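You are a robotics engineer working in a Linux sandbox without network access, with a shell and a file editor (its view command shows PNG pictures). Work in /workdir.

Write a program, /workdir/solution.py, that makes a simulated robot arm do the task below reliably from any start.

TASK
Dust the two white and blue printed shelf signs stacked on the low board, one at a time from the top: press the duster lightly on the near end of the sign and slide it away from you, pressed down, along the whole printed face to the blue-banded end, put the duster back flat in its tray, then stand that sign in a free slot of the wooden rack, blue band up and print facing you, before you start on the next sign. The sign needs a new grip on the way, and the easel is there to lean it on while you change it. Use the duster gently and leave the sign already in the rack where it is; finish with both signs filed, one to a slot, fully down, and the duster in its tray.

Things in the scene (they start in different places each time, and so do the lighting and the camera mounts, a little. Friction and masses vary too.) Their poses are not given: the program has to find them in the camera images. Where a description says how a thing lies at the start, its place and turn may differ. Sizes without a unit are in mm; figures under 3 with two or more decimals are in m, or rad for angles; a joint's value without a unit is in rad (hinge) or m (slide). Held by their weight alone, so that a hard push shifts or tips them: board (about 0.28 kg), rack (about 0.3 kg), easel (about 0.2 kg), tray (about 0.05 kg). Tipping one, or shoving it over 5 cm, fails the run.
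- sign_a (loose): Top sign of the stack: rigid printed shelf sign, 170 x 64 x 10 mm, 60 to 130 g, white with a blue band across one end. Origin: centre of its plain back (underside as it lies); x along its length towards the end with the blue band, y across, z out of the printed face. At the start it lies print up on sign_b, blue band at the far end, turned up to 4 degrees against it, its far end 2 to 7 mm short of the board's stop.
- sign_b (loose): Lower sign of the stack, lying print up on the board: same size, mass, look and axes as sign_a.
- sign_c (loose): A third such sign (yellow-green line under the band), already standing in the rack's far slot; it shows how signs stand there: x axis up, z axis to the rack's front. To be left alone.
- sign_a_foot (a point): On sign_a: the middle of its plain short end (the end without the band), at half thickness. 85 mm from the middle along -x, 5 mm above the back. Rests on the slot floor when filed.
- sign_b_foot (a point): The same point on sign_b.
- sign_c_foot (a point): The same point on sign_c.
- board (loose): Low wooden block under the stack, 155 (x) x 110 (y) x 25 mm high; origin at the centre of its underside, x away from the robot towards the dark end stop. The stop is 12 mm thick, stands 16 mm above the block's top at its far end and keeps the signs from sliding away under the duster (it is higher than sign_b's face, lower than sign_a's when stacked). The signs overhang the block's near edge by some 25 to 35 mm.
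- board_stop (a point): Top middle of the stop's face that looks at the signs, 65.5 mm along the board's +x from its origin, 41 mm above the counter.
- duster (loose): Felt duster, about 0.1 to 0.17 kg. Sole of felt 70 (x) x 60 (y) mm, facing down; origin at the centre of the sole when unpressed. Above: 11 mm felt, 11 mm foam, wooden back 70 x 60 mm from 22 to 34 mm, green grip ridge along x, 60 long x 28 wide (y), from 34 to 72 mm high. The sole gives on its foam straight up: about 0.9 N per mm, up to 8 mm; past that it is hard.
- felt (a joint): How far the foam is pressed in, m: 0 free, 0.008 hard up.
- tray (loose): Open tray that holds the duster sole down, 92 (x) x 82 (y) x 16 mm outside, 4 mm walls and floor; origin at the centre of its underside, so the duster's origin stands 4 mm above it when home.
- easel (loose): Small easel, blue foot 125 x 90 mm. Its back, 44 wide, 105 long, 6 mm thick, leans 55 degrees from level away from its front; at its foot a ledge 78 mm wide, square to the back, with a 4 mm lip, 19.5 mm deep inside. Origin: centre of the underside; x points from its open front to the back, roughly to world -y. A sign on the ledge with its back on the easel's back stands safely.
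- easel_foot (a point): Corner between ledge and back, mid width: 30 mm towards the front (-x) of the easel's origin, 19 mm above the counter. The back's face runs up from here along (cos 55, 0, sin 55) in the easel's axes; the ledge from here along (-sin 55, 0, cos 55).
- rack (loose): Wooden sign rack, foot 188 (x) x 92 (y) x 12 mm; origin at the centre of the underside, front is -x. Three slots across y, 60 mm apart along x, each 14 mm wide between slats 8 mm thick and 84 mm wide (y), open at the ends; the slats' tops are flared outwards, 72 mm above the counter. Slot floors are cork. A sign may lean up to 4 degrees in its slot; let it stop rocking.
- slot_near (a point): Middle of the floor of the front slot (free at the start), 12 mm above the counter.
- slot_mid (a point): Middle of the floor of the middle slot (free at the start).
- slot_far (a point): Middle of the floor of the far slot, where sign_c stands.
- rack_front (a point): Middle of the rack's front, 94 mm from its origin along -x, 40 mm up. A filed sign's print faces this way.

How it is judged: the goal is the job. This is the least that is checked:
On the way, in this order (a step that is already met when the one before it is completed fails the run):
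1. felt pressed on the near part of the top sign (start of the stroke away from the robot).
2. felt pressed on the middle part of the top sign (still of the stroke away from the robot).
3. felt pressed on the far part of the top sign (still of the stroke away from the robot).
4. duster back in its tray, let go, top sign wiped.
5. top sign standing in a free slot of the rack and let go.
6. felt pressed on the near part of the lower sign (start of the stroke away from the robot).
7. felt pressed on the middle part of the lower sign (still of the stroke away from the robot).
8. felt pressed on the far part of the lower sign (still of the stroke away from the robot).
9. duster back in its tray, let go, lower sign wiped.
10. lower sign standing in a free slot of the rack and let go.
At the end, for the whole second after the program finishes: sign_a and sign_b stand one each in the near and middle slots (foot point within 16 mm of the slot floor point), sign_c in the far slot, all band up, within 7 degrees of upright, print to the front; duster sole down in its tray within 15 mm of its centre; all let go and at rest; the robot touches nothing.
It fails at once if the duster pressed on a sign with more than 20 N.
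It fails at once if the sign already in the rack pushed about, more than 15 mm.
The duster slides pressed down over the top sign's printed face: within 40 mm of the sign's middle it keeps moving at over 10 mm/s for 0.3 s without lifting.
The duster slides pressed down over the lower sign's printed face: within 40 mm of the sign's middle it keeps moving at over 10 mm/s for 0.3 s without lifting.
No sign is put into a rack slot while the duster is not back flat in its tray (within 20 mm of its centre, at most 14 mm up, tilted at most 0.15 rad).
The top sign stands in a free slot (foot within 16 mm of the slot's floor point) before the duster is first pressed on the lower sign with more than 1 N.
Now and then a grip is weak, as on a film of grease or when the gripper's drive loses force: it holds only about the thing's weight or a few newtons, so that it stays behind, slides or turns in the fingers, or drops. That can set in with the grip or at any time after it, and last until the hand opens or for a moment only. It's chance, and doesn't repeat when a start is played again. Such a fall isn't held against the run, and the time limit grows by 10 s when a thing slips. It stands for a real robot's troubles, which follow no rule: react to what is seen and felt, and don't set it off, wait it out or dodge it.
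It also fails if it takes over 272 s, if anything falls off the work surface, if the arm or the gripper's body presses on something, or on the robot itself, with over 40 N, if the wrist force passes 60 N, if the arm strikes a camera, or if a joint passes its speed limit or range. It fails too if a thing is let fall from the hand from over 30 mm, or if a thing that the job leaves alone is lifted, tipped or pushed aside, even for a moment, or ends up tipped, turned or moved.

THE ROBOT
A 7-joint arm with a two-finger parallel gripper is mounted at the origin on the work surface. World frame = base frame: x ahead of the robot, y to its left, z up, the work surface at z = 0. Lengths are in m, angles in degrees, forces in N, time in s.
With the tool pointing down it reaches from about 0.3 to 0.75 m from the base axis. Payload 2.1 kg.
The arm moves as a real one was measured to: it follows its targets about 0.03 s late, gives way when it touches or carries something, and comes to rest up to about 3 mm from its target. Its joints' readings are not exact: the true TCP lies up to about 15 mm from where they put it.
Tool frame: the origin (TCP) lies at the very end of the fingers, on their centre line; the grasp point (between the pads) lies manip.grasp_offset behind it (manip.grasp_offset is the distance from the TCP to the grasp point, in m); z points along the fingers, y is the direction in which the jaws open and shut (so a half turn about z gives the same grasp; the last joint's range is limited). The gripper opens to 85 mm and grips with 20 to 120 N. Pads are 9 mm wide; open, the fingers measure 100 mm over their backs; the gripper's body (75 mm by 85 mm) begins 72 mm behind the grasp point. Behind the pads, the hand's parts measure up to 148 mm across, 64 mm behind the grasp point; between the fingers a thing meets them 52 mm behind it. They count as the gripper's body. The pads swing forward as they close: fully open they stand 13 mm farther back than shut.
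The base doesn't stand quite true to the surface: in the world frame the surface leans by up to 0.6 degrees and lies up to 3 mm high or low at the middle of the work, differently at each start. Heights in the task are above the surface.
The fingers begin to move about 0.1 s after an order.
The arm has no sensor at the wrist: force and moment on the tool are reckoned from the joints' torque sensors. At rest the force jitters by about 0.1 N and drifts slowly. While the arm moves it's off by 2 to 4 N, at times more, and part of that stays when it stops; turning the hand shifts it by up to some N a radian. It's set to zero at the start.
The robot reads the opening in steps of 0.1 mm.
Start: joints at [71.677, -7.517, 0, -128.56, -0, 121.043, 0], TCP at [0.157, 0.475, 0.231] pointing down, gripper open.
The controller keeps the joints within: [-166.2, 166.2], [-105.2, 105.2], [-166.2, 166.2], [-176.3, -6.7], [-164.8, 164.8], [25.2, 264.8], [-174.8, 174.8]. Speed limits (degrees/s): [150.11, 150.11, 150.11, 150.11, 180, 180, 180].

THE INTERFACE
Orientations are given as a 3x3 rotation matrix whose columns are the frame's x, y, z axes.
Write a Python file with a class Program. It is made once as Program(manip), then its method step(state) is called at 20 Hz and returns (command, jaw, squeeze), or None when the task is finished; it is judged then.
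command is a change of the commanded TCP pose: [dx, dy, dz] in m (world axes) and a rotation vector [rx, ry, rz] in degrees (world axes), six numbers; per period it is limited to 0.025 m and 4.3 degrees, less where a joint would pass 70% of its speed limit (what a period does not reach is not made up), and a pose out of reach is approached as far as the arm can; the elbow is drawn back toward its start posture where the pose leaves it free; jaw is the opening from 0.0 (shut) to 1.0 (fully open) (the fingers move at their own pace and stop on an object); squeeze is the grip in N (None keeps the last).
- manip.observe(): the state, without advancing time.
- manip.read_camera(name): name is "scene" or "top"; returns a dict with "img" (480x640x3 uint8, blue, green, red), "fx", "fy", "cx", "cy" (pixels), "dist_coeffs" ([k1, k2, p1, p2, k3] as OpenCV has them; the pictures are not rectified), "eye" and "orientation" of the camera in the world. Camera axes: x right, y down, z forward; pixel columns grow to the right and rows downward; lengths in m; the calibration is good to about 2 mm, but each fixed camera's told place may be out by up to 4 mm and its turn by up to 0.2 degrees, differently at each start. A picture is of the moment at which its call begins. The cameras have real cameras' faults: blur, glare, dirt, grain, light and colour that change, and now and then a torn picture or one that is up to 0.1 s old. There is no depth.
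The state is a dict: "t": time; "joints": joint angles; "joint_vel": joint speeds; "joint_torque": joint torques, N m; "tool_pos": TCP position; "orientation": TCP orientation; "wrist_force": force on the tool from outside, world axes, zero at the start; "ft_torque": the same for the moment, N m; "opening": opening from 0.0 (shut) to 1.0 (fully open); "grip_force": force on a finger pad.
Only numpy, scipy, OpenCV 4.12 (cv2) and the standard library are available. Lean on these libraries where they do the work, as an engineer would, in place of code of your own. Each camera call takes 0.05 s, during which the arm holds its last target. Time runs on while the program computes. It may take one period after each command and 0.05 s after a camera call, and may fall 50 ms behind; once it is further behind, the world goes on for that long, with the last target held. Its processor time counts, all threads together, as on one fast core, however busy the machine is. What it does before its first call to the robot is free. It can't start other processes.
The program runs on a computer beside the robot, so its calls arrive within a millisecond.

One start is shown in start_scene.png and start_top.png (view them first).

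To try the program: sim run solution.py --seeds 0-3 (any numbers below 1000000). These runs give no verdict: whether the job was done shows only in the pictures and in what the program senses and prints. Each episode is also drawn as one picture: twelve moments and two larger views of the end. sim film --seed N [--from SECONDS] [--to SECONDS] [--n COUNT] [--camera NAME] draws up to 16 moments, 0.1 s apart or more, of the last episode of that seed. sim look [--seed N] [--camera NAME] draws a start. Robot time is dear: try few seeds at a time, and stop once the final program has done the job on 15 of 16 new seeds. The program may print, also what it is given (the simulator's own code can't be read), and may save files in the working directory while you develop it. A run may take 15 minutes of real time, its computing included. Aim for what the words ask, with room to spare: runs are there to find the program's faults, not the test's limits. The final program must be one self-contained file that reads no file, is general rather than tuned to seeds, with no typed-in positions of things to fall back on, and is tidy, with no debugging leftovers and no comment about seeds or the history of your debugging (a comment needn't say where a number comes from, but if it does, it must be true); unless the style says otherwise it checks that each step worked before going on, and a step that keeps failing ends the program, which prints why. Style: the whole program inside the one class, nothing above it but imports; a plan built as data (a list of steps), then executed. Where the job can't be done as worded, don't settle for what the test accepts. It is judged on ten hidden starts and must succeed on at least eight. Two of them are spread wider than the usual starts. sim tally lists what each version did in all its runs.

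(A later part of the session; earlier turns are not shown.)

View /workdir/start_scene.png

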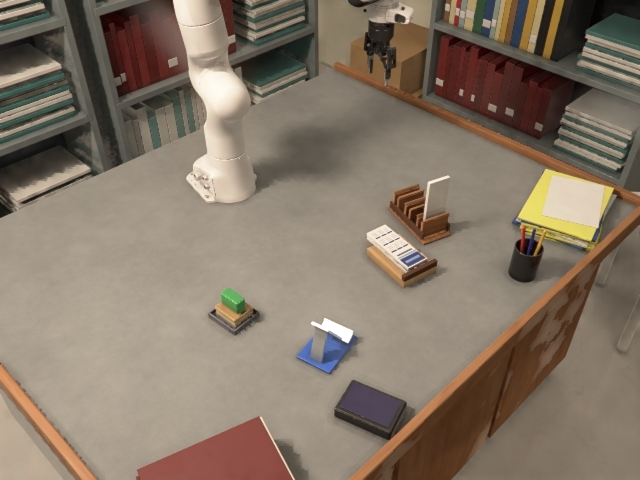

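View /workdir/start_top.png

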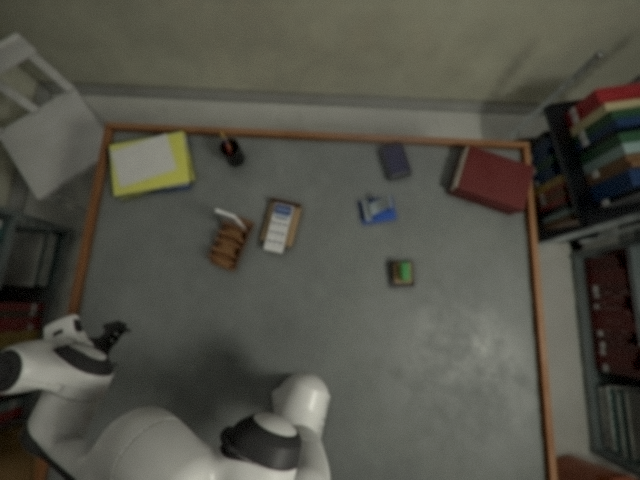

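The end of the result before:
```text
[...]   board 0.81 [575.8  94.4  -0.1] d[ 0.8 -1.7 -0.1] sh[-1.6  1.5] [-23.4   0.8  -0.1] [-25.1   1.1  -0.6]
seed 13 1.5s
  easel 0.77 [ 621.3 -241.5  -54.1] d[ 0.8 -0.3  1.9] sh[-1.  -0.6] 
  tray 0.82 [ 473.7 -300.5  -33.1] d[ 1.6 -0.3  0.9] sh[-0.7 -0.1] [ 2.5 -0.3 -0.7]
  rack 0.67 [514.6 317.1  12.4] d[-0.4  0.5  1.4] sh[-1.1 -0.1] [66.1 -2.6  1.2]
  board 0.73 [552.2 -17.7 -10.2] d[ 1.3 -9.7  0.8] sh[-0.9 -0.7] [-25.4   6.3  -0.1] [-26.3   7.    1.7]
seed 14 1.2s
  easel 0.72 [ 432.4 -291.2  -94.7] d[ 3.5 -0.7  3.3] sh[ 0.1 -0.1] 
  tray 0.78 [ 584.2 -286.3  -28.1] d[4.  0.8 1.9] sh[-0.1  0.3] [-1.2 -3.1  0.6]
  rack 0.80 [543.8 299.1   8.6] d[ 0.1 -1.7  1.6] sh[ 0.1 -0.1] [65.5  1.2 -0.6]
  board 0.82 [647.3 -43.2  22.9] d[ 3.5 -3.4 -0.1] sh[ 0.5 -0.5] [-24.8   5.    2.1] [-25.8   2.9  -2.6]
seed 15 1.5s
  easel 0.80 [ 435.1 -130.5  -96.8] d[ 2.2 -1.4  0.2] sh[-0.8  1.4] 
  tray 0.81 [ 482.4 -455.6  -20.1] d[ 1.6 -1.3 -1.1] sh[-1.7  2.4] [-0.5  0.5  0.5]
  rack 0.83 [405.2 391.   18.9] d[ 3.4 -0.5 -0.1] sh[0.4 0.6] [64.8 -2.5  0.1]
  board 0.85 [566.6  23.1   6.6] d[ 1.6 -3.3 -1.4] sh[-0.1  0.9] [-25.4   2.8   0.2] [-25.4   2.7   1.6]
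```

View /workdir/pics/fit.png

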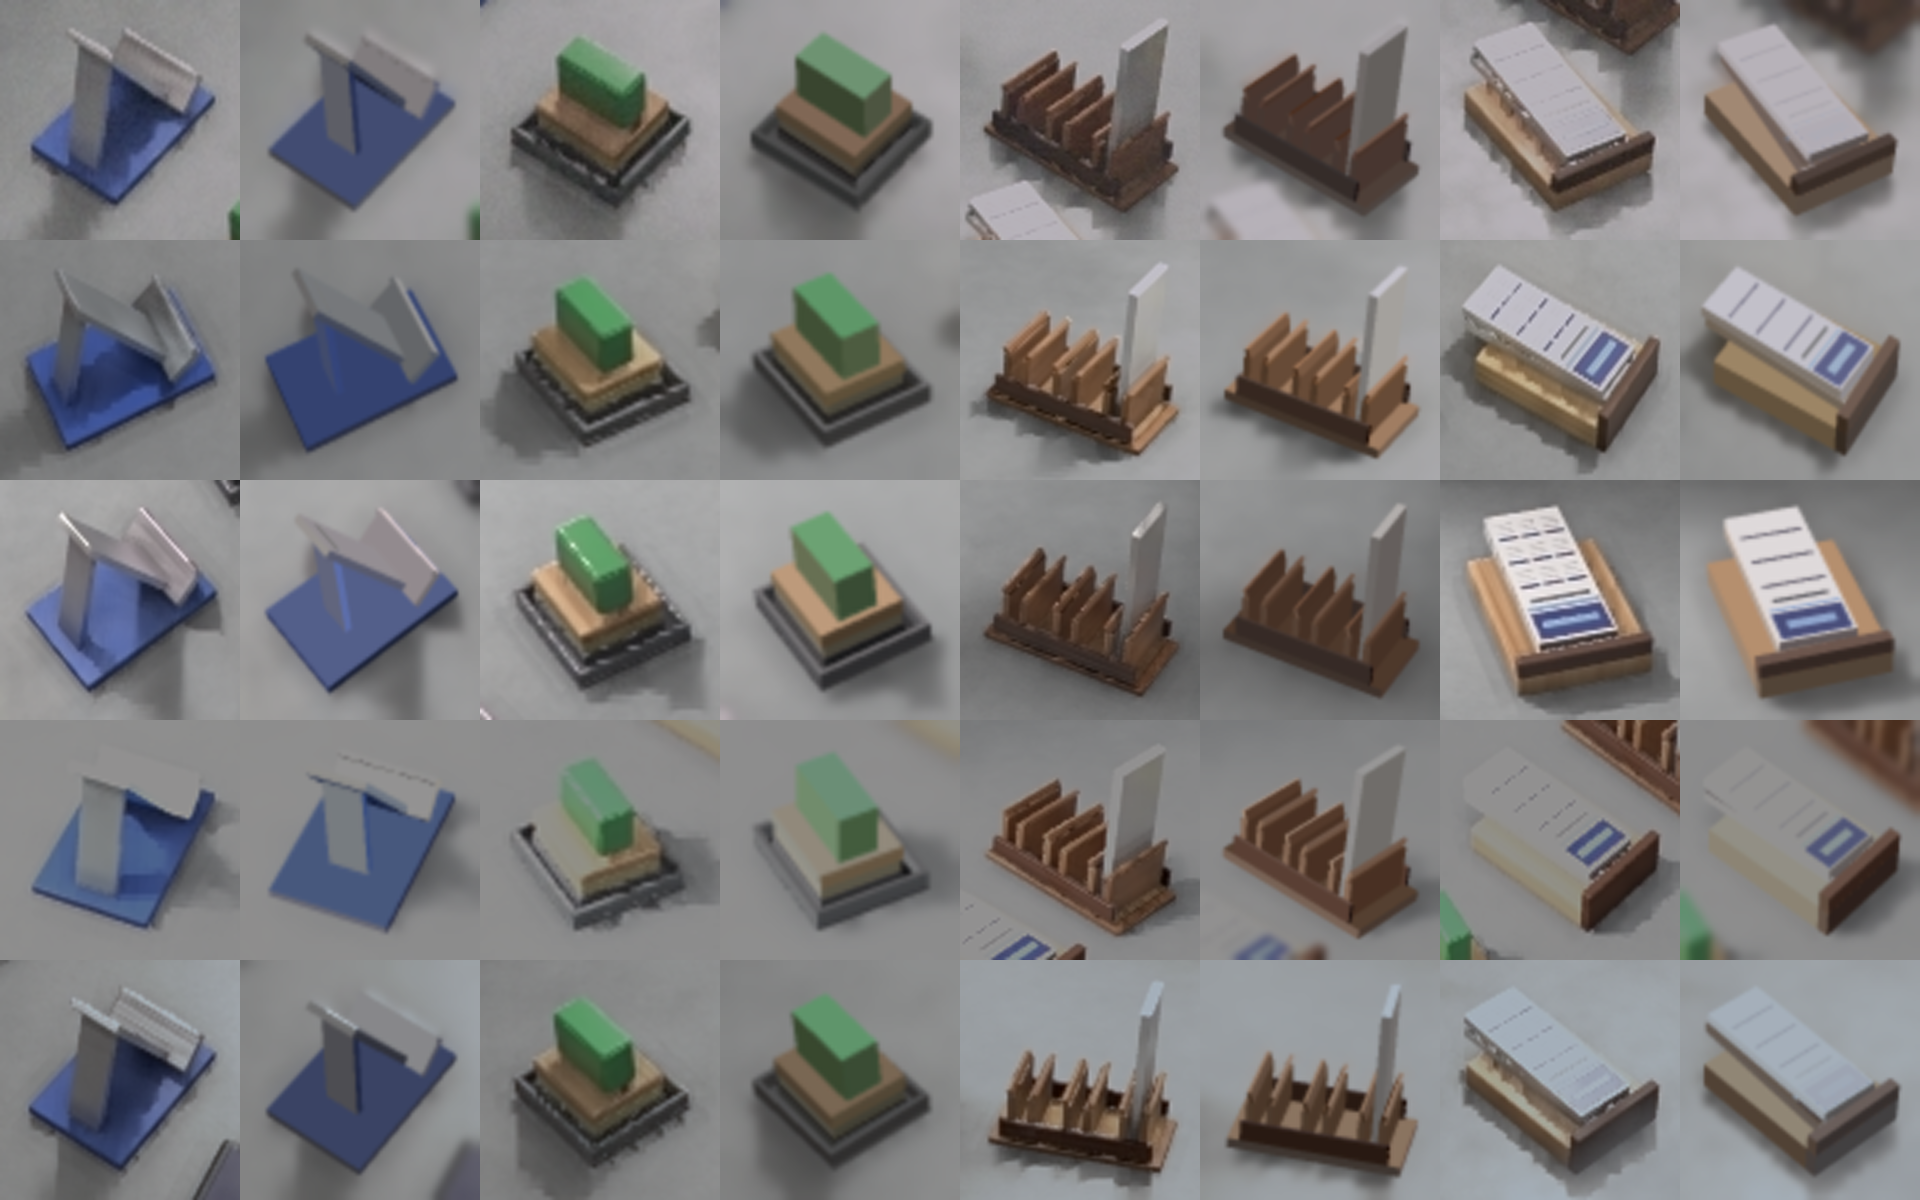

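```bash
cd /workdir; python3 - <<'E'
t=open('dev/vis.py').read()
t=t.replace('P = dict(foot=6,','P = dict(rfw=92, rfl=188, rz0=0, stra=5, gl=60, gwd=28, gh=72, fol=68, fow=58, blur=5, tblur=13, foot=6,').replace('strx=23','strx=36')
t=t.replace('box("teak foot", 188, 92, (0, p.rfoot))','box("teak foot", p.rfl, p.rfw, (0, p.rfoot))').replace('rfoot=12','rfoot=8')
t=t.replace('(p.strx-p.strt/2, p.strx+p.strt/2), p.strw, (p.foot, p.strh))','p.strt, p.strw, (0, p.strh), self.pose((p.strx/1000,0,0),pitch=-p.stra))')
t=t.replace('box("green", 60, 28, (34, 72))','box("green", p.gl, p.gwd, (34, p.gh))').replace('"foam", 68, 58','"foam", p.fol, p.fow')
t=t.replace('        box = self.box\n','        box = self.box\n        self.BLUR={"scene":p.blur/10,"top":p.tblur/10}\n')
t=t.replace('''            label[part][hit] = 3 * surfaces.setdefault((i, colour), len(surfaces)) + entries[:, hit].argmax(0)
''','''            first = 3 * surfaces.setdefault((i, colour), len(surfaces))
            label[part][hit] = first + entries[:, hit].argmax(0)
            shade[first:first + 3] = 0.7 + 0.4 * np.abs(at[2, :3])
''').replace('''        surfaces = {(-1, "counter"): 0}
''','''        surfaces = {(-1, "counter"): 0}
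        shade = np.ones(3 * len(boxes) + 3, np.float32)
''').replace('paints=paints[seen // 3],','paints=paints[seen // 3] * shade[seen, None],')
open('dev/vis.py','w').write(t)
E
python3 dev/t1.py | grep board
cat > dev/opt.py <<'E'
import os; os.environ['OMP_NUM_THREADS']=os.environ['OPENBLAS_NUM_THREADS']='1'
import sys,pickle,time,numpy as np,cv2
sys.path.insert(0,'dev'); from vis import Vis
from types import SimpleNamespace as NS
from multiprocessing import Pool
from t1 import show
G={'easel':'foot strx stra strw strt strh ledt liph lipt blur','rack':'rfw rfl rfoot railx raily railt railz0 railz1 slat flx flt blur','board':'b0 b1 bw l0 l1 lw ln0 ln1 d0 d1 dw r0 rp rw rt blur','tray':'gl gwd gh fol fow blur',
'hand':'cyl0 cyl1 cylr bx by bz px py pz dw_ dt cw ct sw st fw ft gw gt gy gz padw padt ce co so blur'}
def one(n):
    V=Vis();V.P=dict(V.P);C=[]
    if n=='hand':
        for p in pickle.load(open('data/p2.pkl','rb'))[1][1:]:
            T=np.eye(4);T[:3,:3]=p['st']['orientation'];T[:3,3]=p['st']['tool_pos']
            C.append(([V.make_view('scene',p['scene'])],[p['st']['opening']*.085],[T]))
    else:
        for s,o in enumerate(pickle.load(open('data/poses.pkl','rb'))):
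            d=pickle.load(open(f'data/s{s}.pkl','rb'));C.append(([V.make_view(c,d[c]) for c in('scene','top')],[k for k,_ in V.groups[n]],o[n]))
    def bodies(k,P):
        if n=='hand': return [NS(model=V.hand_model(k[0]),pose=P[0],slack=(5,5,5,0,0,0),pivot=np.zeros(3))]
        return [V.body(a,p,(0,6,2,2,3,0) if (n,a)==('rack','sign') else (8,8,0,0,0,5)) for a,p in zip(k,P)]
    def cost():
        V.models.update(V.build_models());c=0
        for v,k,P in C: V.compare(v[0],bodies(k,P),0);c+=V.dbg[2]
        return c
    for it,step in enumerate((3,2,2,1,1,.5)):
        for v,k,P in C:
            b=bodies(k,P);V.fit(v,b,(2,2,1,1,1,1,0,0,0) if it==0 else (0,)*5);P[:]=[x.pose for x in b]
        c=cost()
        for k in G[n].split():
            for sg in(1,-1):
                ok=False
                for _ in range(3):
                    st=sg*(.5 if k=='blur' else step);V.P[k]+=st;c2=cost()
                    if c2<c*.9995 and (k!='blur' or V.P[k]>2):c=c2;ok=True
                    else:V.P[k]-=st;break
                if ok:break
        cost()
    print(n,c,{k:V.P[k] for k in G[n].split()},flush=True)
    row=[]
    for v,k,P in C: V.compare(v[0],bodies(k,P),0);row+=[show(V,V.dbg[0]),show(V,V.dbg[1])]
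    cv2.imwrite(f'pics/o_{n}.png',np.vstack([np.hstack(row[i:i+8]) for i in range(0,32,8)]))
    return {k:V.P[k] for k in G[n].split()}
if __name__=='__main__':
    r=Pool(4).map(one,sys.argv[1:],1)
E
sed -i 's|np.log(1 + ((image - model) \*\* 2).sum(2) / 0.01).sum()|np.log(1 + ((image - model) ** 2).sum(2)[cv2.dilate(near.astype(np.uint8),np.ones((5,5)))>0] / 0.01).sum()|' dev/vis.py
time python3 dev/opt.py hand board rack easel tray
```

View /workdir/pics/o_hand.png

View /workdir/pics/o_board.png

```text
  board 0.70 [640.1  89.6 -17.1] d[-4.1 -2.4  1.9] sh[ 2.3 -3.7] [-22.5   1.6  -3.1] [-23.6   5.9  -3.1]
  board 0.86 [647.3  64.7   0.4] d[-0.4 -0.8  0.4] sh[-2.3  1.3] [-25.1   1.   -1.2] [-25.5  -0.4   0.1]
  board 0.81 [638.8  50.    8.7] d[ 3.  -2.7  4.7] sh[ 0.6 -1.9] [-21.7   1.7  -3.3] [-26.2   3.3  -3.3]
  board 0.76 [616.4  44.1  15.3] d[ 3.5 -1.3  0.3] sh[-1.2  0.2] [-25.2   3.2  -2.9] [-26.5   2.4  -0.9]
  board 0.88 [544.4 -53.9 -30. ] d[-0.4 -0.8 -0. ] sh[ 2.1 -1.6] [-25.4  -0.1  -1. ] [-25.7   0.7  -1. ]
  board 0.78 [532.8 109.    4.1] d[ 3.  -2.9  4.1] sh[-0.7 -0.5] [-22.7   1.5  -4. ] [-27.1   4.8  -2.9]
  board 0.82 [570.9 107.9  12.8] d[ 2.3 -5.2 -2.2] sh[ 0.2 -0.1] [-27.8   4.5  -1.5] [-25.9   2.3   1.7]
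  board 0.80 [596.4  87.8 -17.9] d[ 2.  -3.3  1.1] sh[ 1.8 -0.6] [-21.9   0.6  -0.9] [-26.    3.7  -1.7]
  board 0.71 [574.6  87.2   0. ] d[-0.2 -1.4  0. ] sh[-1.3  2.1] [-25.1   4.5   1.6] [-25.    3.2  -2. ]
  board 0.74 [609.   82.3  -6.9] d[ 0.4 -4.   4.1] sh[ 0.8 -1.8] [-21.3   0.1  -3.7] [-23.6   4.3  -1.4]
  board 0.82 [575.2  30.4 -12.2] d[ 0.8  0.4 -1.2] sh[1.4 0.5] [-20.4  -2.4  -1.3] [-25.    0.6  -0.4]
  board 0.84 [557.5 110.1 -22.1] d[ 1.6 -3.2  0.9] sh[-1.7  0.1] [-25.1   4.4  -1.3] [-25.8   4.5  -0.9]
  board 0.82 [576.   93.6   0.1] d[ 1.  -0.5  0.1] sh[-1.6  1.6] [-24.1   1.6  -0.2] [-25.4   1.8  -0.7]
  board 0.77 [552.5 -17.9 -10.2] d[-0.5 -5.9  0.8] sh[-1.  -0.6] [-23.7   4.2  -0.6] [-26.4   6.4   1.9]
  board 0.84 [647.7 -43.8  22.9] d[ 1.8  0.1 -0.1] sh[ 0.5 -0.4] [-25.6   1.9   3.6] [-25.9   3.6  -2.7]
  board 0.87 [566.7  23.1   6.7] d[ 1.6 -0.6 -0.3] sh[-0.1  1. ] [-25.6   2.7   0.1] [-25.5   2.8   1.6]
easel 13303.598 {'foot': 6.0, 'strx': 41.0, 'stra': 15.0, 'strw': 33.0, 'strt': 17.0, 'strh': 84.0, 'ledt': 11.0, 'liph': 4.0, 'lipt': 3.5, 'blur': 10.0}
tray 6654.4375 {'gl': 55.0, 'gwd': 25.0, 'gh': 70.0, 'fol': 65.0, 'fow': 58.5, 'blur': 9.5}
rack 8755.522 {'rfw': 88.0, 'rfl': 186.0, 'rfoot': 11.0, 'railx': 82.5, 'raily': 42.0, 'railt': 6.0, 'railz0': 12.0, 'railz1': 36.0, 'slat': 64.5, 'flx': 6.5, 'flt': 4.5, 'blur': 6.5}
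board 10791.376 {'b0': 50.0, 'b1': 82.0, 'bw': 57.5, 'l0': 61.5, 'l1': 70.0, 'lw': 46.0, 'ln0': 42.0, 'ln1': 47.0, 'd0': 32.0, 'd1': 36.0, 'dw': 49.0, 'r0': 16.0, 'rp': -33.5, 'rw': 55.0, 'rt': 2.0, 'blur': 5.5}
hand 5090.9033 {'cyl0': -9.0, 'cyl1': 17.0, 'cylr': 16.5, 'bx': 21.5, 'by': 46.5, 'bz': 55.5, 'px': 16.5, 'py': 42.0, 'pz': 59.5, 'dw_': 8.0, 'dt': -1.0, 'cw': 6.5, 'ct': 0.0, 'sw': 21.0, 'st': -1.0, 'fw': -1.0, 'ft': 3.0, 'gw': 0.0, 'gt': 6.0, 'gy': 10.0, 'gz': 13.0, 'padw': 0.0, 'padt': 1.5, 'ce': -22.0, 'co': 5.0, 'so': 3.0, 'blur': 2.5}

real	0m42.590s
user	2m7.507s
sys	0m1.333s
```

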